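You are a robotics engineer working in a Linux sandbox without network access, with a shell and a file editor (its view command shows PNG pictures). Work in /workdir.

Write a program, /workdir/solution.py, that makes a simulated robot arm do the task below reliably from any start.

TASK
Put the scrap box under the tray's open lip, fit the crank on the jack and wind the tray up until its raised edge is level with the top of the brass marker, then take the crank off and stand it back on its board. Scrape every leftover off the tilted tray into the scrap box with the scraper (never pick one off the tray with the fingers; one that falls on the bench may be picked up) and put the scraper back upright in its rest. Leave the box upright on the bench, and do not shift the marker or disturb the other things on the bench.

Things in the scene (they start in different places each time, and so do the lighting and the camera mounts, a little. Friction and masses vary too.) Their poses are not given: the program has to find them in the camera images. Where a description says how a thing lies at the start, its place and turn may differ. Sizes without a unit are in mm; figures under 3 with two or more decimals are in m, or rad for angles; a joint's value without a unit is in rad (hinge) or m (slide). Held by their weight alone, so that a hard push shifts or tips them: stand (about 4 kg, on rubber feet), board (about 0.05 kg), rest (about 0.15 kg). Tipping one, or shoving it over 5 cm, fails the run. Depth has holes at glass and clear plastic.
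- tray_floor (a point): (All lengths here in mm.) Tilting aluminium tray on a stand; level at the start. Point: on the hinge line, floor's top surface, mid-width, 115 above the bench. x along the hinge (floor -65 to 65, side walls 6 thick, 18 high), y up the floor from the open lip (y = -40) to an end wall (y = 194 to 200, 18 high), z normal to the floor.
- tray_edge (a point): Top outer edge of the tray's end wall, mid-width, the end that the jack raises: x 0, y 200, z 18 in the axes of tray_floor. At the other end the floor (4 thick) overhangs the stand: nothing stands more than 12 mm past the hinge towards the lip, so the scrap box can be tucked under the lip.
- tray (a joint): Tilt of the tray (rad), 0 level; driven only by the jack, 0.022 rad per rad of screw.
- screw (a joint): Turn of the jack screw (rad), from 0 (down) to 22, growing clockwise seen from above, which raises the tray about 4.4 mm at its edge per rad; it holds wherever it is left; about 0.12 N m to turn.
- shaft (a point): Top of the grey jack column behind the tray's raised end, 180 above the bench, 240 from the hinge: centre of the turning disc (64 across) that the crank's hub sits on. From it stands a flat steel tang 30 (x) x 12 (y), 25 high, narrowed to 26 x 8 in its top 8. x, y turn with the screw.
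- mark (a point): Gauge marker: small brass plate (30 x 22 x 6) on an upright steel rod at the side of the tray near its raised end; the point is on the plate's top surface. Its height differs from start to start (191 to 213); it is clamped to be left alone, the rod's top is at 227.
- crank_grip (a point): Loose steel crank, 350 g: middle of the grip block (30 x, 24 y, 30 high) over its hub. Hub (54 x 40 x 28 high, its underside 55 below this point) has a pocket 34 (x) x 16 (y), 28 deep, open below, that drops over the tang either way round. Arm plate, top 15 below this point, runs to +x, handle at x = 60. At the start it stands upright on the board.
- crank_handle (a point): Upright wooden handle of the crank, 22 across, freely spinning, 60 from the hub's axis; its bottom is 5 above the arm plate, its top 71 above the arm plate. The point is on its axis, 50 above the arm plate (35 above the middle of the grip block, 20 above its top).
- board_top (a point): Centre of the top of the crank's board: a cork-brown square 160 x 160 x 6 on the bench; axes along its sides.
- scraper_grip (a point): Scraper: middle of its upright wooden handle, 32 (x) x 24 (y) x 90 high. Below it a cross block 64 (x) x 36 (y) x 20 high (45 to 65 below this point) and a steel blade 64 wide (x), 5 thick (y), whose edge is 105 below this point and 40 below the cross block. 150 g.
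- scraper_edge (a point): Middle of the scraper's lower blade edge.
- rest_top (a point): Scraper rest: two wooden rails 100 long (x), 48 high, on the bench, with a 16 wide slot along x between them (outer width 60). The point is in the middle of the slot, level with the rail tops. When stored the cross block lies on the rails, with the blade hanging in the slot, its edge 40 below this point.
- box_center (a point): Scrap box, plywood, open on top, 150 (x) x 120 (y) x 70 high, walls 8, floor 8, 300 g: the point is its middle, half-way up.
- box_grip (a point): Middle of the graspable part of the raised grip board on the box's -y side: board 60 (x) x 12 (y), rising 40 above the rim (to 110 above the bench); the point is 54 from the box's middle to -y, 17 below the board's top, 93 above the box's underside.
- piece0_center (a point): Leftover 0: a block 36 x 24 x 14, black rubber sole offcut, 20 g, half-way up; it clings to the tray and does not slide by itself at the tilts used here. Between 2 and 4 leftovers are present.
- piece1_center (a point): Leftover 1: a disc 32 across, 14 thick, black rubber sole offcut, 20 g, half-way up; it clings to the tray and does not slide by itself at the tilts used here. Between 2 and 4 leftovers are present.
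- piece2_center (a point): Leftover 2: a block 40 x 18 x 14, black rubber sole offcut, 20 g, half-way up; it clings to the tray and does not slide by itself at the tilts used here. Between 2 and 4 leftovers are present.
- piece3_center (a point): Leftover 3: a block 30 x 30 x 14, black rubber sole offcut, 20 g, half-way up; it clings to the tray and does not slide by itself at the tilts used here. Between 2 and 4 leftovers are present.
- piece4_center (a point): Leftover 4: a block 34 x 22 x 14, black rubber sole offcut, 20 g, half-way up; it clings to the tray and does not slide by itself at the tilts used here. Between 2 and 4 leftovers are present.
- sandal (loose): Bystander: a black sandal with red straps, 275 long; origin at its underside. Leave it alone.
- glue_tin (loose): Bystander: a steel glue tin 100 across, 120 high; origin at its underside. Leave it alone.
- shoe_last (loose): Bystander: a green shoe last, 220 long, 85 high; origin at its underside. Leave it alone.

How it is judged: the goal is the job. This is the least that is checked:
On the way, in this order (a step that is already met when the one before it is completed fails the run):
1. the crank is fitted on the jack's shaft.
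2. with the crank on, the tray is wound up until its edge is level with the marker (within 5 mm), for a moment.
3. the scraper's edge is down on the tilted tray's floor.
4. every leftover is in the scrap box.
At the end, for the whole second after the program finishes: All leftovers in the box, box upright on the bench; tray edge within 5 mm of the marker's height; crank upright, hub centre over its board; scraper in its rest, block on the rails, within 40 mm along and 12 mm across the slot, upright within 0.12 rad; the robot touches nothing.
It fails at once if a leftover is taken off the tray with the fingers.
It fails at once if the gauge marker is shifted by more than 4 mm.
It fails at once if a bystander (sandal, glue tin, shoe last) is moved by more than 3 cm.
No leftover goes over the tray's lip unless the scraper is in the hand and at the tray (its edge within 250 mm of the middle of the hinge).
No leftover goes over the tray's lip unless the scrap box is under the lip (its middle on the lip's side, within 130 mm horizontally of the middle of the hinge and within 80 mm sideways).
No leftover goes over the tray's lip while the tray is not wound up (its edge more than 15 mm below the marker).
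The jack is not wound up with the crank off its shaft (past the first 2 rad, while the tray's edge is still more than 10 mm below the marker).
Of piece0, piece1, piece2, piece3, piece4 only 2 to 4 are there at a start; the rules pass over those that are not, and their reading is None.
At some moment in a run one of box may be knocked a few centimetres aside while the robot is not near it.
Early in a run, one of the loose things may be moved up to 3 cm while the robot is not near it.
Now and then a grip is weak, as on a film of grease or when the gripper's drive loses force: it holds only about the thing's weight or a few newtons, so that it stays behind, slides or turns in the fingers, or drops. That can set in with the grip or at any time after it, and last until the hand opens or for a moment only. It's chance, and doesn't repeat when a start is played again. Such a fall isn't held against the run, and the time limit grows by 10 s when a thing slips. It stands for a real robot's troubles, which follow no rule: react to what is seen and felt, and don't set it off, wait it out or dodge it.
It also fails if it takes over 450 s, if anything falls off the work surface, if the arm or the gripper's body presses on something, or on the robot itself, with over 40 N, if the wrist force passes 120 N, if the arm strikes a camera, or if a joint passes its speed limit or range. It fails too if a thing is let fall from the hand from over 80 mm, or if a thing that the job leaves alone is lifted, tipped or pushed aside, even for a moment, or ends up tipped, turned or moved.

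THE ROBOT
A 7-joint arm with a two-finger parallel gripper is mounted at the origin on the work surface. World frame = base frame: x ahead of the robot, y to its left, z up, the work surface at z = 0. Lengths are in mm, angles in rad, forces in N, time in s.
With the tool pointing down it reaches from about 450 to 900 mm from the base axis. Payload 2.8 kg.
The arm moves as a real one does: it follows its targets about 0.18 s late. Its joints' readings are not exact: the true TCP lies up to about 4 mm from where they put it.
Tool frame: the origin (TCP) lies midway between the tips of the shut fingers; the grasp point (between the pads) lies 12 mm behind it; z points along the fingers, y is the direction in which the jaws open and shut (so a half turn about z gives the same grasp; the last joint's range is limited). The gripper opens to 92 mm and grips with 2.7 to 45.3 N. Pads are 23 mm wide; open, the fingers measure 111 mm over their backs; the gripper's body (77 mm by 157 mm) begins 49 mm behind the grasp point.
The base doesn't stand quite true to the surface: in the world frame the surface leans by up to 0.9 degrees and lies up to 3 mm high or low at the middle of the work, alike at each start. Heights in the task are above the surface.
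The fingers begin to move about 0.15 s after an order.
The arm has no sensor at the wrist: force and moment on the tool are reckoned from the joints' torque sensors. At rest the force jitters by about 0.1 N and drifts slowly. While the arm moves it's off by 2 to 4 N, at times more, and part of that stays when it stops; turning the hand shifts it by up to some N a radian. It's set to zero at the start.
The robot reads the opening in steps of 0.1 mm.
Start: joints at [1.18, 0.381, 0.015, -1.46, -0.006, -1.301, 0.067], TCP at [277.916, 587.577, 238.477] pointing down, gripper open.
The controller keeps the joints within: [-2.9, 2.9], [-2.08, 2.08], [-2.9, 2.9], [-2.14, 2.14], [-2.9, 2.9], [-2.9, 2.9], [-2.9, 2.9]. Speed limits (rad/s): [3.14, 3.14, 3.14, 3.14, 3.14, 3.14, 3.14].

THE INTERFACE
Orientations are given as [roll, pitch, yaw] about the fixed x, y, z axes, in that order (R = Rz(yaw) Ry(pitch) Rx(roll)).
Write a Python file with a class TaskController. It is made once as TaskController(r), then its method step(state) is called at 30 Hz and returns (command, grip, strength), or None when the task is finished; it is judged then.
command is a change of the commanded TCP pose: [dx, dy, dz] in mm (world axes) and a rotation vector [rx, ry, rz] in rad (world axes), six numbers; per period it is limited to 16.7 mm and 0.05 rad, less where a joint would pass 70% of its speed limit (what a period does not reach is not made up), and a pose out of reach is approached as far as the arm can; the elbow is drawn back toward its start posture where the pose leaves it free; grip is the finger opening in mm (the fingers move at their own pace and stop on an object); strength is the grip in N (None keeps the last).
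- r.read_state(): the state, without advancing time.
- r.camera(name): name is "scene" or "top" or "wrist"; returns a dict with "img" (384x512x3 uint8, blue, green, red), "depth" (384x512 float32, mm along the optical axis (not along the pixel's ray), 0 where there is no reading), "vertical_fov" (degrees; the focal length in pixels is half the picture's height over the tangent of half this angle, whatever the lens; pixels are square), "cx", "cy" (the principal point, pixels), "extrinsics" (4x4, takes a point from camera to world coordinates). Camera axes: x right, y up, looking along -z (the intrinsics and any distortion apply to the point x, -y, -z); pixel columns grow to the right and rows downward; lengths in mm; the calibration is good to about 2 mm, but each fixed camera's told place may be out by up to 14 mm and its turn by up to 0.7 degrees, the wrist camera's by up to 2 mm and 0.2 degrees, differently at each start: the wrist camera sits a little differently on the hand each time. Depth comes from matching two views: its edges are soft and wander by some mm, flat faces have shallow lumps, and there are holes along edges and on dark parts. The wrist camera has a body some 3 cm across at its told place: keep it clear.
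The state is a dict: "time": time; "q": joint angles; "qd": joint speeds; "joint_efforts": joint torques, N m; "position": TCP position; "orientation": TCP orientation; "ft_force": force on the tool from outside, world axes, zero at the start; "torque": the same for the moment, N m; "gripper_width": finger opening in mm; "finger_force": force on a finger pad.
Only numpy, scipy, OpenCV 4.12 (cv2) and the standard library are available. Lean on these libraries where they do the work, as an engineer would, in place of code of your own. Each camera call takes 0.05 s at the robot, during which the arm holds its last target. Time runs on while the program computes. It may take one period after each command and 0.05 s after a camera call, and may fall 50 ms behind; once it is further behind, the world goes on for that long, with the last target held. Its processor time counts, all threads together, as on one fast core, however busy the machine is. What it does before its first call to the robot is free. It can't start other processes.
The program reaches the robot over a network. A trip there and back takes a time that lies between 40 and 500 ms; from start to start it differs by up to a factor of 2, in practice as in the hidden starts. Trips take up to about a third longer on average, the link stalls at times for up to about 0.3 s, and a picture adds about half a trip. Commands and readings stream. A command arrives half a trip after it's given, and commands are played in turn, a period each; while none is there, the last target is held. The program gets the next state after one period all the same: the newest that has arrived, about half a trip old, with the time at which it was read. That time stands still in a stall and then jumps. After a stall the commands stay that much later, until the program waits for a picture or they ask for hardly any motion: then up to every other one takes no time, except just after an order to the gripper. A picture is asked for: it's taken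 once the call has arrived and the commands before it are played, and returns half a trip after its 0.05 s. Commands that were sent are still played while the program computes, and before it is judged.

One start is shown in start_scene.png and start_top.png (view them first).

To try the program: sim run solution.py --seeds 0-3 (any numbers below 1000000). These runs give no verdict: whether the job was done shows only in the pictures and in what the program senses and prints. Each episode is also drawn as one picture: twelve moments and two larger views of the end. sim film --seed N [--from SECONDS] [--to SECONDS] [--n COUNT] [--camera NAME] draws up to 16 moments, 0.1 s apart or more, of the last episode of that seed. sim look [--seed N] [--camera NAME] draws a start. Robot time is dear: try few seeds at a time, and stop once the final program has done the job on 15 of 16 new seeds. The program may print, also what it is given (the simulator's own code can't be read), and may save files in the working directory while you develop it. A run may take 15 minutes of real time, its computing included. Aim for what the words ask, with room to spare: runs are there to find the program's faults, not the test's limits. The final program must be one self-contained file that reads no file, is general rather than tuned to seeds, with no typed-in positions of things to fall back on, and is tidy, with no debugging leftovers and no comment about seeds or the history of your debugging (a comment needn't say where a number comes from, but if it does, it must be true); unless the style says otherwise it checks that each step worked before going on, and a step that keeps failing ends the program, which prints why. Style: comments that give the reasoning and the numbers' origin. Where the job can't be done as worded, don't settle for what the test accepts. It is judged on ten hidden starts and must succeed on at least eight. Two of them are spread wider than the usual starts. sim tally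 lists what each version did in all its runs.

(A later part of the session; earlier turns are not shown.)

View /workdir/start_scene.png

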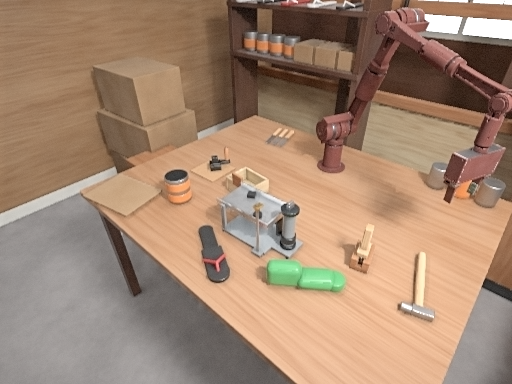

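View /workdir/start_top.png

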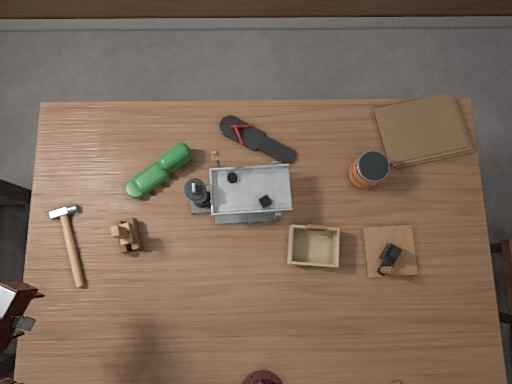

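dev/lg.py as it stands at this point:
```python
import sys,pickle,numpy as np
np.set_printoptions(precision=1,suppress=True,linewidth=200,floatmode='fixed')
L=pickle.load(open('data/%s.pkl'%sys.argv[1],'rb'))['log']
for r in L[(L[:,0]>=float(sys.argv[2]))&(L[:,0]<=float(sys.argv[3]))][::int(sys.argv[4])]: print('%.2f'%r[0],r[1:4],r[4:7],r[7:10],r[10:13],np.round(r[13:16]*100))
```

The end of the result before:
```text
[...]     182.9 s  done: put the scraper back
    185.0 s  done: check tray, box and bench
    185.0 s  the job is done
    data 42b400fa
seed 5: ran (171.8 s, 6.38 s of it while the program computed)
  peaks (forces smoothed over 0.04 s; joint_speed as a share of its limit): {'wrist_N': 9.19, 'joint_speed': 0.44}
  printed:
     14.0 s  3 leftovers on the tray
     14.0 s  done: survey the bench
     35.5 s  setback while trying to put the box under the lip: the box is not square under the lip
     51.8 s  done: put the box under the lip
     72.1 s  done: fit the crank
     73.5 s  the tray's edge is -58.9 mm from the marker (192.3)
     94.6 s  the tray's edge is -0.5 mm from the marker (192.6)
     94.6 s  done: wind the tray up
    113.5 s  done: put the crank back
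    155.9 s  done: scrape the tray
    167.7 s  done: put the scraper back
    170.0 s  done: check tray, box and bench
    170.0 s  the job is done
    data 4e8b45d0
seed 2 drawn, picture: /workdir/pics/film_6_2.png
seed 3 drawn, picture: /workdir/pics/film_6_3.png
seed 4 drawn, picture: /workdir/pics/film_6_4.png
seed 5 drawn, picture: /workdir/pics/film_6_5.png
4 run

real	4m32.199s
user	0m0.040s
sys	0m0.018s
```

```bash
cd /workdir; cat data/7a3f38ce.txt; for f in b5d20c7a 42b400fa 4e8b45d0; do echo == $f; grep -E "land|blobs|insert|route|cam|choose|resync|locate box|scraper  |board " data/$f.txt; done
cat > dev/ends.py <<'E'
import sys,cv2,numpy as np
ims=[cv2.resize(cv2.imread(f)[675:],None,fx=.8,fy=.8,interpolation=cv2.INTER_AREA) for f in sys.argv[1:]]
for im,f in zip(ims,sys.argv[1:]): cv2.putText(im,f[5:],(120,20),0,.6,(0,255,255),2)
if len(ims)%2: ims.append(ims[0]*0)
cv2.imwrite('m.png',np.vstack([np.hstack(ims[i:i+2]) for i in range(0,len(ims),2)]))
E
python3 dev/ends.py pics/film_6_*.png
```

View /workdir/m.png

```text
  0.0   #0 top box <406.0 -30.0 0.0 | 0.000 0.000 1.571> 0.30
  0.0   #0 top crank <490.0 338.0 6.0 | 0.000 0.000 1.047> 0.13
  0.0   #0 top scraper in its rest <462.0 -342.0 0.0 | 0.000 0.000 0.000> 0.17
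  7.3   #1 tray  <598.7 -86.3 115.8 | 0.001 0.001 0.011> 0.94
 10.6   #2 jack  <592.6 155.5 181.6 | 0.000 0.000 -0.003> 0.98
 10.6   #2 mark 365 [194.04 194.96 195.74]
 14.7   #3 jack  <594.4 155.9 181.2 | 0.000 0.000 3.140> 0.99
 14.7   #3 mark 0 None
 14.7   #3 tray  <598.5 -85.4 115.8 | 0.001 0.001 0.012> 0.94
 14.7   #3 cam [-0.2  -0.89  0.  ] <0.0 0.0 4.1 | -0.008 0.001 -0.000> [-0.32  3.72  0.  ]
 14.7 ** 4 leftovers on the tray
 14.7 ** done: survey the bench
 19.0   #4 locate box <404.5 -24.8 0.8 | 0.000 0.000 1.598> 0.98
 19.0   #4 choose box 0.59 <0.0 -54.0 82.0 | 3.142 0.000 0.000> 12 <599.4 -163.4 0.8 | 0.000 0.000 0.012>
 26.2   #4 close 11.75 45.00 [-1.39  0.1  -0.29]
 27.9   #5 grip box <1.1 0.0 0.3 | 0.000 -0.002 0.000> 1.00
 27.9   #5 route [([458.5, -23.3, 104.8,   1.6]), ([ 388.6, -204.3,  213. ,    1.2]), ([ 612.4, -292.5,  144.2,    0. ]), ([ 600.3, -247.4,  104.7,    0. ])]
 32.7   #6 grip box <0.7 0.0 0.3 | 0.000 0.000 0.000> 1.00
 40.1   #7 locate box <550.8 -167.0 0.1 | 0.000 0.000 -0.015> 0.98
 41.8   #8 locate box <551.2 -167.5 0.1 | 0.000 0.000 -0.016> 0.99
 41.8 ** setback while trying to put the box under the lip: the box is not square under the lip
 43.3   #9 locate box <551.2 -167.3 0.1 | 0.000 0.000 -0.013> 0.98
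 43.3   #9 choose box 0.42 <0.0 -54.0 82.0 | 3.142 0.000 0.000> 12 <599.4 -163.4 0.8 | 0.000 0.000 0.012>
 47.7   #9 close 11.75 45.00 [ 0.48 -3.03  0.11]
 49.4   #10 grip box <0.5 0.0 0.2 | 0.000 -0.002 0.000> 1.00
 49.4   #10 route [([ 550.5, -221.3,  104.1,   -0. ]), ([ 575.2, -268.2,  106.8,   -0. ]), ([ 574.7, -266.2,  107. ,   -0. ]), ([ 600.3, -247.4,  104.7,    0. ])]
 52.0   #11 grip box <0.3 0.0 0.2 | 0.000 -0.001 0.000> 1.00
 59.4   #12 locate box <599.2 -163.3 0.1 | 0.000 0.000 0.017> 0.97
 59.4 ** done: put the box under the lip
 63.0   #13 locate crank <488.4 344.6 6.8 | 0.000 0.000 1.006> 0.94
 63.0   #13 board  <482.0 326.0 0.0 | 0.000 0.000 0.000> 0.18
 63.0   #13 choose crank 0.37 <0.0 0.0 46.0 | 3.142 0.000 0.000> 24 <593.5 155.7 181.4 | 0.000 0.000 -0.002>
 67.4   #13 close 23.75 44.89 [-0.18 -0.6  -1.33]
 69.1   #14 grip crank <0.5 -0.0 1.0 | -0.000 0.002 -0.000> 1.00
 69.1   #14 route [([488.4, 344.6,  74.8,   1. ]), ([512.6, 303.6,  97.1,   0.6]), ([562.4, 230.4, 256.8,   0.1]), ([593.5, 155.7, 271.4,  -0. ])]
 72.7   #15 grip crank <0.5 0.0 1.0 | 0.000 -0.001 -0.000> 1.00
 78.9   #15 insert 0.25 [-3.4  -3.12  5.41]
 80.5 ** done: fit the crank
 82.0   #16 onjack  <1.6 -0.6 -0.2 | -0.008 0.000 0.003> 0.98
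 82.0   #16 tray  <596.8 -84.5 116.3 | -0.002 0.003 0.011> 0.92
 82.0   #16 mark 163 [193.61 194.51 195.4 ]
 82.0 ** the tray's edge is -60.6 mm from the marker (194.5)
 86.4   #16 close 21.50 24.99 [-0.04 -1.53 -0.19]
104.2   #17 onjack  <0.1 -1.8 -0.3 | 0.010 -0.005 -1.729> 0.97
104.2   #17 tray  <596.3 -85.0 116.5 | 0.310 0.001 0.012> 0.91
104.2   #17 mark 194 [193.4  194.29 195.28]
104.2 ** the tray's edge is +0.5 mm from the marker (194.3)
104.2 ** done: wind the tray up
105.7   #18 onjack  <0.0 -1.8 -0.4 | 0.007 -0.006 -1.735> 0.97
105.7   #18 choose crank 1.43 <0.0 0.0 54.0 | 3.142 0.000 3.142> 24 <482.0 326.0 6.8 | 0.000 0.000 2.576>
111.7   #18 close 23.75 44.91 [ 0.87 -0.68 -1.11]
113.7   #19 grip crank <-1.3 0.0 1.2 | 0.000 0.001 0.000> 1.00
113.7   #19 route [([593.2, 154.2, 280. ,   1.4]), ([535.2, 204.1, 270.1,   1.2]), ([486.3, 307.2,  81.6,  -0.1]), ([482. , 326. ,  81.6,  -0.6])]
118.6   #20 grip crank <-0.9 -0.0 1.5 | -0.000 -0.004 -0.000> 1.00
127.1   #21 locate crank <481.9 325.9 6.9 | 0.000 0.000 2.593> 0.93
127.1 ** done: put the crank back
131.1   #22 locate box <599.0 -163.7 0.3 | 0.000 0.000 0.014> 0.97
133.4   #23 locate scraper in its rest <458.3 -338.4 -0.2 | 0.000 0.000 -0.067> 0.85
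133.4   #23 rest  <457.4 -336.8 -0.2 | 0.000 0.000 -0.059> 0.70
133.4   #23 scraper  <2.9 -0.4 7.9 | 0.010 0.004 -0.020> 0.86
133.4   #23 choose scraper 0.41 <0.0 0.0 98.0 | 3.142 0.000 0.000> 24 <457.4 -336.8 7.8 | 0.000 0.000 -0.059>
137.7   #23 close 23.88 44.57 [ 0.47 -3.18 -3.03]
140.0   #24 grip scraper <0.8 -0.0 1.1 | -0.000 -0.004 0.000> 1.00
142.9   #25 grip scraper <0.8 -0.0 1.3 | -0.000 -0.004 0.000> 1.00
142.9   #25 tray  <598.8 -84.8 116.0 | 0.314 0.001 0.014> 0.93
142.9   #25 blobs [([35., 35., 13.]), ([ 5., 88., 13.]), ([-31.,  42.,  13.]), ([-33., 141.,  13.])]
142.9   #25 locate box <597.9 -165.1 -0.6 | 0.000 0.000 0.012> 0.89
148.8   #25 land 29.00 123.00 -0.58 [ 0.2  -4.29  6.57]
157.3   #26 grip scraper <0.2 -0.0 1.3 | -0.000 0.001 -0.000> 0.99
157.3   #26 tray  <598.5 -84.8 116.0 | 0.313 0.002 0.012> 0.95
157.3   #26 blobs [([-31.,  42.,  13.]), ([-33., 141.,  13.])]
157.3   #26 locate box <598.0 -165.1 -0.6 | 0.000 0.000 0.009> 0.86
163.0   #26 land -29.00 75.00 -0.26 [ 0.06 -4.4   8.28]
170.6   #27 grip scraper <-0.7 -0.0 1.6 | -0.000 0.016 -0.000> 1.00
170.6   #27 tray  <598.6 -84.8 116.0 | 0.313 0.002 0.013> 0.97
170.6   #27 blobs [([-33., 141.,  13.])]
170.6   #27 locate box <598.0 -165.1 -0.5 | 0.000 0.000 0.010> 0.83
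176.2   #27 land -29.00 171.00 0.16 [-0.11 -5.11  7.8 ]
185.5   #28 grip scraper <-1.5 -0.0 1.5 | -0.000 0.015 -0.000> 0.98
185.5   #28 tray  <598.8 -84.9 116.0 | 0.312 0.001 0.015> 0.98
185.5   #28 blobs []
185.5 ** done: scrape the tray
188.5   #29 grip scraper <-2.4 -0.0 1.6 | -0.000 0.031 -0.000> 0.99
197.6   #30 locate scraper in its rest <457.2 -337.4 -0.7 | 0.000 0.000 -0.034> 0.90
197.6   #30 rest  <457.1 -337.2 -0.7 | 0.000 0.000 -0.034> 0.69
197.6   #30 scraper  <0.5 -0.8 8.2 | -0.017 0.004 -0.004> 0.94
197.6 ** done: put the scraper back
199.8   #31 locate box <599.0 -162.8 -0.5 | 0.000 0.000 0.015> 0.86
199.8   #31 tray  <599.6 -84.7 115.5 | 0.313 0.002 0.013> 0.99
199.8 ** done: check tray, box and bench
199.8 ** the job is done
== b5d20c7a
 13.6   #3 cam [ 1.56 -1.44  0.  ] <0.0 0.0 7.7 | -0.005 0.002 -0.000> [-10.28  -5.1    0.  ]
 15.9   #4 locate box <391.7 107.6 2.1 | 0.000 0.000 1.521> 0.99
 15.9   #4 choose box 0.47 <0.0 -54.0 82.0 | 3.142 0.000 0.000> 12 <582.4 -171.1 1.3 | 0.000 0.000 -0.136>
 22.1   #5 route [([445.6, 104.9, 106.1,   1.5]), ([ 455.7, -132.7,  263.6,    1.5]), ([ 558.3, -248.7,  251.9,   -0.1]), ([ 571. , -254.3,  104.7,   -0.1])]
 35.3   #7 locate box <582.1 -171.3 0.2 | 0.000 0.000 -0.134> 0.98
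 37.6   #8 board  <486.0 -414.0 0.0 | 0.000 0.000 1.440> 0.19
 37.6   #8 choose crank 0.58 <0.0 0.0 46.0 | 3.142 0.000 0.000> 24 <623.1 145.4 183.0 | 0.000 0.000 -0.131>
 43.2   #9 route [([ 482.6, -409.9,   73.3,    1.1]), ([ 407.9, -127.8,  145.5,    0.6]), ([488.9, 120.4, 268.6,  -0.1]), ([623.1, 145.4, 273.4,  -0.1])]
 54.7   #10 insert 0.33 [-3.31 -1.12  6.51]
 82.9   #13 choose crank 1.39 <0.0 0.0 46.0 | 3.142 0.000 0.000> 24 <486.0 -414.0 5.3 | 0.000 0.000 -1.274>
 90.4   #14 route [([623.4, 145.8, 273.7,   1.6]), ([498.8, 173.6, 248.4,   1.1]), ([ 386.5, -253.4,   71.9,    0.6]), ([ 486. , -414. ,   71.9,    0.3])]
103.7   #17 locate box <622.3 -199.0 0.1 | 0.000 0.000 -0.116> 0.99
105.2   #18 locate box <622.4 -198.3 -0.0 | 0.000 0.000 -0.111> 0.99
105.2   #18 choose box 0.40 <0.0 -54.0 82.0 | 3.142 0.000 0.000> 12 <580.0 -170.8 2.8 | 0.000 0.000 -0.136>
110.8   #19 route [([ 616.4, -252. ,  104. ,   -0.1]), ([ 607.6, -273.2,  105.7,   -0.1]), ([ 576.5, -261.7,  104. ,   -0.1]), ([ 568.6, -254. ,  106.5,   -0.1])]
119.6   #21 locate box <579.6 -170.4 0.3 | 0.000 0.000 -0.132> 0.97
123.0   #22 scraper  <-3.0 -3.7 8.6 | -0.027 0.020 0.017> 0.89
123.0   #22 choose scraper 0.36 <0.0 0.0 98.0 | 3.142 0.000 0.000> 24 <501.4 388.9 10.9 | 0.000 0.000 -0.064>
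132.5   #24 blobs [([ 29., 132.,  13.]), ([36., 37., 13.]), ([-32.,  44.,  13.])]
132.5   #24 locate box <578.7 -173.7 0.2 | 0.000 0.000 -0.144> 0.89
137.9   #24 land -29.00 78.00 -0.26 [-2.52 -3.29  7.91]
144.7   #25 blobs [([ 29., 132.,  13.]), ([36., 37., 13.])]
144.7   #25 locate box <578.4 -173.4 -0.3 | 0.000 0.000 -0.144> 0.88
150.9   #25 land 29.00 69.00 -0.29 [-3.26 -6.15  7.36]
158.2   #26 blobs [([ 30., 132.,  13.])]
158.2   #26 locate box <578.4 -173.4 -0.3 | 0.000 0.000 -0.139> 0.87
163.9   #26 land 29.00 162.00 0.03 [-2.5  -6.5   6.87]
171.9   #27 blobs []
183.6   #29 scraper  <-3.4 2.0 8.3 | 0.006 0.008 -0.039> 0.92
186.9   #30 locate box <579.5 -172.1 -0.2 | 0.000 0.000 -0.144> 0.89
== 42b400fa
 14.3   #3 cam [-0.48 -0.95  0.  ] <0.0 0.0 6.6 | -0.007 0.001 -0.000> [ 5.96 -3.8   0.  ]
 16.6   #4 locate box <434.3 14.2 0.8 | 0.000 0.000 1.515> 0.99
 16.6   #4 choose box 0.52 <0.0 -54.0 82.0 | 3.142 0.000 0.000> 12 <588.7 -210.0 0.8 | 0.000 0.000 -0.135>
 22.4   #5 route [([488.2,  11.2, 104.8,   1.5]), ([461.1, -64.7, 320.9,   1.4]), ([ 575.7, -308.9,  196.4,   -0.1]), ([ 577.3, -293.2,  104.2,   -0.1])]
 34.7   #7 locate box <588.5 -210.2 -0.0 | 0.000 0.000 -0.134> 0.98
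 38.8   #8 board  <390.0 362.0 0.0 | 0.000 0.000 0.131> 0.19
 38.8   #8 choose crank 0.74 <0.0 0.0 46.0 | 3.142 0.000 0.000> 24 <630.4 106.4 181.7 | 0.000 0.000 -0.141>
 44.8   #9 route [([408.6, 358.3,  75.4,   2.8]), ([459.3, 170.1,  75.4,   1.1]), ([554.1, 140.2, 259. ,  -0.1]), ([630.4, 106.4, 272.2,  -0.1])]
 55.4   #10 insert 0.16 [-2.08  5.78  8.16]
 84.1   #13 choose crank 1.04 <0.0 0.0 46.0 | 3.142 0.000 0.000> 24 <390.0 362.0 7.4 | 0.000 0.000 -0.343>
 91.8   #14 route [([629.2, 106.7, 272.6,   1.7]), ([544.5, 163.1, 254.1,   1.8]), ([491.9, 281.8,  93.5,   1.9]), ([390. , 362. ,  74.6,   2. ])]
104.8   #17 locate box <588.6 -210.4 0.5 | 0.000 0.000 -0.136> 0.97
106.8   #18 scraper  <6.1 -0.0 8.4 | -0.004 -0.012 0.014> 0.92
106.8   #18 choose scraper 0.42 <0.0 0.0 98.0 | 3.142 0.000 3.142> 24 <442.8 -333.9 7.7 | 0.000 0.000 3.082>
116.2   #20 blobs [([37., 29., 14.]), ([ 31., 136.,  14.]), ([-32.,  39.,  14.]), ([-34., 141.,  13.])]
116.2   #20 locate box <587.4 -211.4 -0.4 | 0.000 0.000 -0.138> 0.88
122.2   #20 land -29.00 72.00 -0.72 [0.18 1.4  7.67]
129.6   #21 blobs [([ 31., 135.,  14.]), ([37., 30., 14.]), ([-34., 141.,  13.])]
129.6   #21 locate box <587.5 -211.3 -0.4 | 0.000 0.000 -0.137> 0.86
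135.7   #21 land 29.00 63.00 -0.78 [ 0.15 -0.25  7.73]
143.1   #22 blobs [([ 30., 135.,  14.]), ([-34., 141.,  13.])]
143.1   #22 locate box <587.6 -211.3 -0.5 | 0.000 0.000 -0.139> 0.86
149.1   #22 land 29.00 165.00 -0.54 [0.17 0.39 8.95]
157.4   #23 blobs [([-34., 141.,  13.])]
157.4   #23 locate box <587.9 -211.3 -0.3 | 0.000 0.000 -0.141> 0.83
163.1   #23 land -29.00 177.00 -0.70 [1.04 0.04 7.96]
171.5   #24 blobs []
182.9   #26 scraper  <-1.9 -1.2 8.4 | -0.014 0.015 0.028> 0.95
185.0   #27 locate box <588.6 -210.3 -0.6 | 0.000 0.000 -0.140> 0.87
== 4e8b45d0
 14.0   #3 cam [-1.94 -1.75  0.  ] <0.0 0.0 3.3 | -0.006 0.002 -0.000> [-4.03 -3.32  0.  ]
 16.4   #4 locate box <425.6 75.7 -0.1 | 0.000 0.000 1.662> 0.98
 16.4   #4 choose box 0.52 <0.0 -54.0 82.0 | 3.142 0.000 0.000> 12 <598.6 -145.0 0.0 | 0.000 0.000 -0.082>
 22.1   #5 route [([479.3,  80.6, 103.9,   1.7]), ([ 429.8, -101.9,  186.5,    1.7]), ([ 550.1, -341.9,  190.5,   -0.1]), ([ 591.8, -228.8,  104.3,   -0.1])]
 33.9   #7 locate box <665.8 -163.7 -1.5 | 0.000 0.000 -0.042> 0.99
 35.5   #8 locate box <665.9 -163.2 -1.7 | 0.000 0.000 -0.044> 0.99
 36.9   #9 locate box <665.8 -163.2 -1.7 | 0.000 0.000 -0.044> 0.99
 36.9   #9 choose box 0.39 <0.0 -54.0 82.0 | 3.142 0.000 0.000> 12 <598.6 -145.0 0.0 | 0.000 0.000 -0.082>
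 42.8   #10 route [([ 663.5, -217.1,  102.3,   -0. ]), ([ 654.1, -232.3,  102.3,   -0.1]), ([ 598.9, -228.4,  102.3,   -0.1]), ([ 591.8, -228.8,  104.8,   -0.1])]
 51.8   #12 locate box <599.1 -144.9 -1.4 | 0.000 0.000 -0.082> 0.97
 55.6   #13 board  <458.0 378.0 0.0 | 0.000 0.000 1.440> 0.16
 55.6   #13 choose crank 0.36 <0.0 0.0 46.0 | 3.142 0.000 0.000> 24 <622.2 173.9 179.9 | 0.000 0.000 -0.082>
 61.5   #14 route [([476.3, 391.8,  74.2,  -0.2]), ([551.9, 309.3, 174.6,  -0.2]), ([598.3, 242. , 259.7,  -0.1]), ([622.2, 173.9, 270.2,  -0.1])]
 70.7   #15 insert -0.07 [ 2.68 -1.44  3.39]
 95.9   #18 choose crank 0.64 <0.0 0.0 46.0 | 3.142 0.000 0.000> 24 <458.0 378.0 6.2 | 0.000 0.000 -0.179>
103.8   #19 route [([621.6, 173.2, 270.8,  -1.4]), ([565.8, 252. , 257.8,  -1.3]), ([461.5, 363.9,  73.6,  -1. ]), ([458. , 378. ,  73.6,  -0.2])]
117.0   #22 locate box <599.0 -145.4 -1.1 | 0.000 0.000 -0.083> 0.97
119.3   #23 scraper  <2.3 -4.8 7.7 | -0.034 -0.003 0.041> 0.83
119.3   #23 choose scraper 0.39 <0.0 0.0 98.0 | 3.142 0.000 0.000> 24 <493.5 -401.4 5.2 | 0.000 0.000 -0.065>
128.8   #25 blobs [([37., 31., 13.]), ([-1., 89., 13.]), ([-36.,  37.,  13.])]
128.8   #25 locate box <597.2 -145.4 -0.7 | 0.000 0.000 -0.081> 0.88
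134.5   #25 land -26.10 123.00 -1.37 [ 1.04 -4.97  8.43]
142.6   #26 blobs [([37., 32., 13.])]
142.6   #26 locate box <597.0 -145.5 -0.7 | 0.000 0.000 -0.080> 0.85
148.6   #26 land 29.00 63.00 -1.76 [ 2.13 -5.2   6.62]
155.9   #27 blobs []
167.7   #29 scraper  <-0.0 -2.1 7.8 | -0.027 0.004 -0.010> 0.88
170.0   #30 locate box <599.2 -145.3 -1.0 | 0.000 0.000 -0.087> 0.90
```

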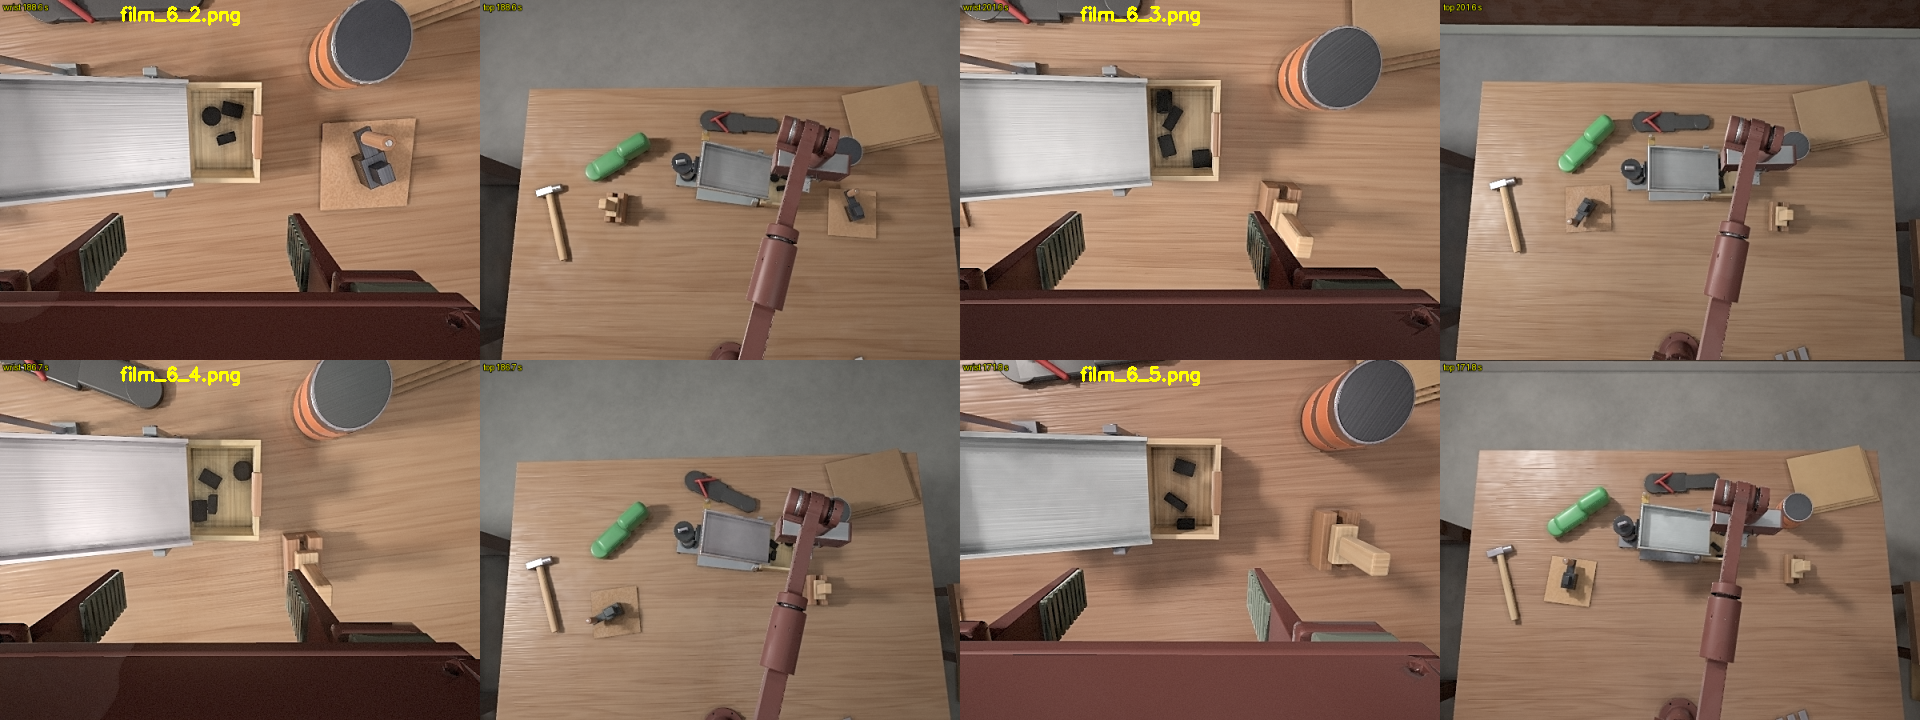

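```bash
cd /workdir; sim film --seed 5 --from 30.6 --to 33.6 --n 12; python3 dev/lg.py 4e8b45d0 30.5 34 6; python3 - <<'E'
import pickle,numpy as np
np.set_printoptions(precision=2,suppress=True,linewidth=200)
L=pickle.load(open('data/7a3f38ce.pkl','rb'))['log']; t=L[:,0]; q=L[:,-7:]
v=(q[4:]-q[:-4])/np.maximum(t[4:]-t[:-4],.05)[:,None]
for i in np.argsort(-abs(v).max(1))[:5]: print(t[i],v[i],L[i,4:7],q[i])
E
```

```text
picture: /workdir/pics/part_1_5.png
30.52 [ 594.0 -198.8   80.3] [ 594.1 -198.9   83.8] [ 4.9 -0.8 -1.4] [11.8 45.0  0.0] [  -6.0 -126.0  -78.0]
30.72 [ 594.0 -198.8   80.3] [ 594.1 -198.9   82.2] [ 4.2 -0.7 -2.0] [11.8 45.0  0.0] [ -17.0 -113.0  -67.0]
30.93 [ 594.0 -198.8   80.3] [ 594.0 -198.8   80.7] [ 4.3 -1.1 -2.5] [11.8 45.0 35.8] [ -40.0 -124.0  -66.0]
31.13 [ 594.0 -198.8   80.3] [ 594.1 -199.0   80.3] [ 4.3 -0.9 -1.6] [11.8 45.0 35.8] [ -21.0 -118.0  -67.0]
31.32 [ 594.0 -198.8   80.3] [ 594.2 -199.1   80.1] [ 4.1 -1.2  0.2] [11.8 45.0 35.8] [  -6.0 -104.0  -61.0]
31.52 [ 594.0 -198.8   80.3] [ 594.5 -198.9   79.8] [ 3.9 -1.3  0.8] [32.9  0.0 35.8] [ -27.0 -110.0  -55.0]
31.72 [ 594.0 -198.8   84.6] [ 594.2 -198.8   79.5] [ 3.7 -1.5  0.5] [35.8  0.0 35.8] [ -40.0 -109.0  -50.0]
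31.93 [ 594.0 -198.8  112.6] [ 594.2 -198.9   80.0] [ 3.6 -1.6  0.2] [35.8  0.0 35.8] [ -48.0 -108.0  -47.0]
32.12 [ 594.1 -198.9  142.7] [ 594.1 -198.9   80.7] [ 3.7 -1.9 -0.1] [35.8  0.0 35.8] [ -58.0 -110.0  -43.0]
32.30 [ 594.1 -198.9  150.3] [ 591.2 -198.1   89.7] [ 3.1 -1.9 -1.9] [35.8  0.0 35.8] [ -87.0 -114.0  -38.0]
32.51 [ 593.9 -198.6  157.6] [ 594.5 -199.0  120.5] [ 4.7 -2.2 -1.2] [35.8  0.0 92.0] [ -76.0 -127.0  -44.0]
32.73 [ 580.4 -183.2  196.2] [ 594.7 -199.0  146.0] [ 3.2 -1.5 -1.4] [35.8  0.0 92.0] [ -78.0 -116.0  -41.0]
32.91 [ 566.8 -167.7  214.8] [ 594.0 -198.8  149.9] [ 4.8 -2.1 -2.6] [44.5  0.0 92.0] [-107.0 -170.0  -62.0]
33.13 [ 566.7 -167.5  215.0] [ 588.8 -196.2  172.7] [ 5.1 -2.9 -2.5] [89.2  0.0 92.0] [-121.0 -170.0  -58.0]
33.34 [ 566.7 -167.5  215.0] [ 566.5 -167.7  214.8] [ 3.8 -0.5 -0.7] [91.5  0.0 92.0] [ -64.0 -125.0  -48.0]
8.9667 [ 0.17  0.12  0.07 -0.    0.01  0.14  1.41] [534.93  -1.64 356.79] [ 0.21  0.13 -0.16 -1.54  0.02 -1.47  0.39]
9.45 [0.19 0.18 0.02 0.07 0.03 0.11 1.4 ] [561.31  67.07 321.08] [ 0.3   0.2  -0.13 -1.53  0.03 -1.41  1.06]
9.4167 [0.19 0.17 0.03 0.06 0.03 0.11 1.4 ] [559.38  62.21 323.44] [ 0.29  0.19 -0.14 -1.54  0.03 -1.42  1.01]
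9.0083 [0.17 0.13 0.07 0.   0.02 0.12 1.4 ] [537.98   4.32 353.9 ] [ 0.22  0.14 -0.16 -1.54  0.02 -1.47  0.45]
9.3833 [0.19 0.17 0.03 0.06 0.03 0.11 1.4 ] [557.47  57.34 325.79] [ 0.29  0.19 -0.14 -1.54  0.03 -1.42  0.97]
```

View /workdir/pics/part_1_5.png

```bash
cd /workdir; python3 - <<'E'
import pickle,numpy as np
np.set_printoptions(precision=2,suppress=True,linewidth=200)
L=pickle.load(open('data/7a3f38ce.pkl','rb'))['log']; t=L[:,0]; q=L[:,-7:]
dt=np.diff(t); ok=dt>0.005; v=np.diff(q,axis=0)[ok]/dt[ok,None]; tt=t[1:][ok]
for i in np.argsort(-abs(v).max(1))[:6]: print(tt[i],v[i])
print(q.min(0),q.max(0))
E
python3 dev/lg.py 4e8b45d0 22 30 9
```

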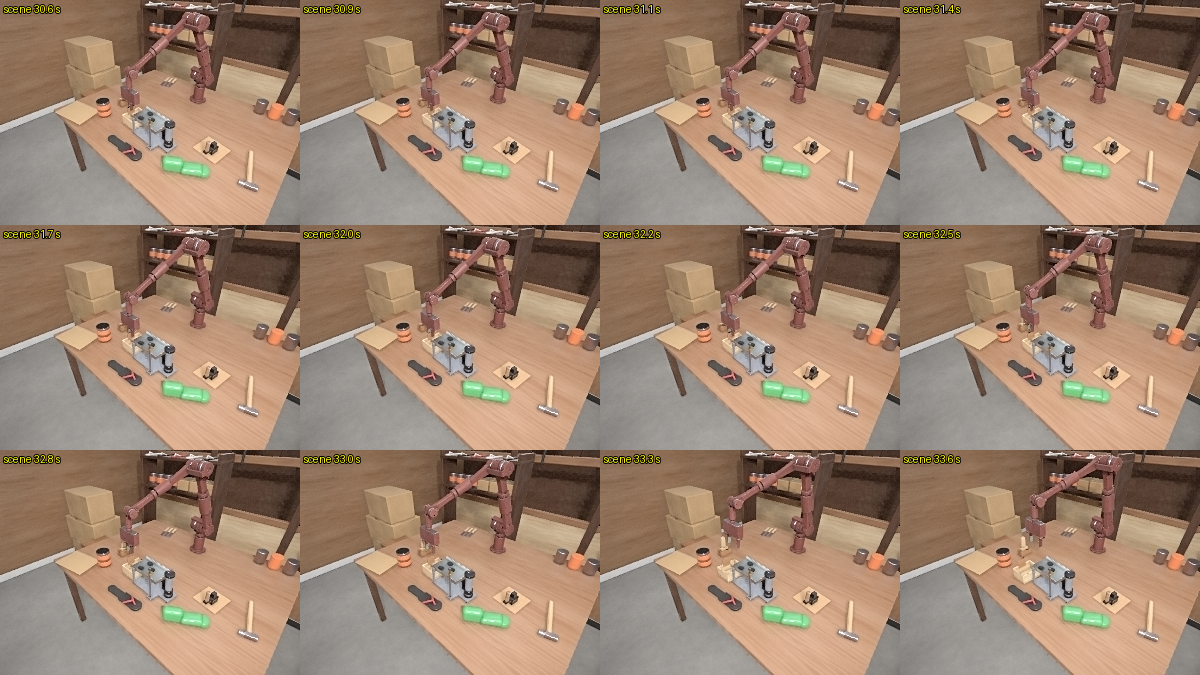

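```text
30.8667 [-0.21  0.44  0.01  0.44  0.45  0.2   1.57]
9.075 [0.17 0.13 0.07 0.   0.02 0.12 1.41]
9.55 [0.19 0.18 0.02 0.07 0.03 0.11 1.41]
9.5833 [0.19 0.18 0.02 0.07 0.03 0.11 1.41]
9.1083 [ 0.17  0.13  0.07 -0.    0.02  0.12  1.41]
9.4833 [0.19 0.17 0.03 0.06 0.03 0.11 1.4 ]
[-0.54 -0.03 -0.44 -2.07 -0.06 -1.55 -1.9 ] [ 1.18  0.56  0.3  -1.27  0.34 -0.86  1.84]
22.39 [479.3  80.6 103.9] [479.4  80.6 103.9] [ 0.2 -1.2 -4.9] [11.8 45.0  0.0] [-17.0 -45.0  21.0]
22.69 [471.1  50.2 117.6] [479.4  80.6 103.9] [ 0.1 -1.2 -4.9] [11.8 45.0  0.0] [-16.0 -43.0  20.0]
22.99 [456.2  -4.6 142.4] [479.0  77.3 106.4] [ 0.2  0.7 -5.5] [11.8 45.0  0.0] [ 26.0 -46.0   6.0]
23.27 [441.4 -59.3 167.2] [469.4  38.1 124.5] [-0.9  0.8 -3.5] [11.8 45.0  0.0] [ 26.0  11.0 -24.0]
23.57 [ 436.0 -112.7  186.2] [454.1 -16.3 148.7] [-0.0  0.3 -4.4] [11.8 45.0  0.0] [ 24.0 -30.0  -6.0]
23.90 [ 459.9 -161.9  187.5] [436.1 -76.0 173.9] [ 0.4 -0.2 -2.9] [11.8 45.0  0.0] [-10.0 -27.0   9.0]
24.18 [ 484.5 -211.0  188.3] [ 441.9 -123.0  187.1] [-0.1  1.0 -1.6] [11.8 45.0  0.0] [ 14.0  12.0 -16.0]
24.49 [ 509.1 -260.1  189.1] [ 465.7 -173.4  188.8] [-0.5  0.6 -2.9] [11.8 45.0  0.0] [  9.0   9.0 -13.0]
24.79 [ 533.7 -309.2  189.9] [ 490.2 -222.4  189.7] [ 1.0  1.6 -4.0] [11.8 45.0  0.0] [ 33.0 -55.0 -33.0]
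25.09 [ 555.7 -326.1  178.6] [ 514.8 -271.4  190.5] [ 2.6 -0.2 -4.5] [11.8 45.0  0.0] [ -33.0 -105.0  -23.0]
25.37 [ 572.8 -280.2  143.5] [ 537.3 -315.9  190.9] [ 3.0  0.8 -2.7] [11.8 45.0  0.0] [ 17.0 -85.0 -59.0]
25.69 [ 589.1 -236.0  109.8] [ 558.1 -319.2  172.9] [ 3.2 -1.6 -1.4] [11.8 45.0  0.0] [-35.0 -77.0 -40.0]
25.97 [ 591.8 -228.8  104.3] [ 575.1 -277.5  140.6] [ 4.0 -2.6 -3.1] [11.8 45.0  0.0] [ -90.0 -118.0  -47.0]
26.29 [ 591.8 -228.8  104.3] [ 590.7 -232.1  107.9] [ 3.7 -1.7 -3.8] [11.8 45.0  0.0] [ -82.0 -110.0  -39.0]
26.60 [ 591.8 -228.8  104.3] [ 591.7 -228.2  102.5] [ 4.2 -1.2 -2.0] [11.8 45.0  0.0] [ -30.0 -111.0  -61.0]
27.46 [ 591.7 -228.8  103.3] [ 591.8 -228.8  104.3] [ 3.7 -0.7 -3.2] [11.8 45.0  0.0] [ -37.0 -109.0  -57.0]
27.77 [ 591.7 -226.9   94.8] [ 591.8 -228.7  104.3] [ 3.6 -0.8 -3.2] [11.8 45.0  0.0] [ -41.0 -110.0  -56.0]
28.07 [ 592.6 -215.7   94.3] [ 591.9 -228.8  101.4] [ 3.2 -0.9 -2.1] [11.8 45.0  0.0] [-25.0 -85.0 -48.0]
28.37 [ 593.6 -204.0   94.3] [ 592.0 -224.4   95.6] [ 3.5 -1.8 -2.5] [11.8 45.0  0.0] [-60.0 -96.0 -42.0]
28.66 [ 594.0 -198.8   94.3] [ 592.3 -214.0   92.8] [ 3.0 -2.4 -2.7] [11.8 45.0  0.0] [-78.0 -81.0 -28.0]
28.94 [ 594.0 -198.8   94.3] [ 593.7 -202.6   94.0] [ 3.1 -2.8 -3.7] [11.8 45.0  0.0] [-113.0  -94.0  -23.0]
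29.26 [ 594.0 -198.8   93.6] [ 594.5 -197.7   94.3] [ 3.5 -2.8 -3.3] [11.8 45.0  0.0] [-104.0 -106.0  -32.0]
29.57 [ 594.0 -198.8   87.3] [ 594.2 -198.6   94.3] [ 3.1 -2.4 -3.3] [11.8 45.0  0.0] [-93.0 -92.0 -30.0]
29.87 [ 594.0 -198.8   84.7] [ 594.2 -198.9   92.7] [ 2.1 -2.5 -2.3] [11.8 45.0  0.0] [-75.0 -52.0 -13.0]
```

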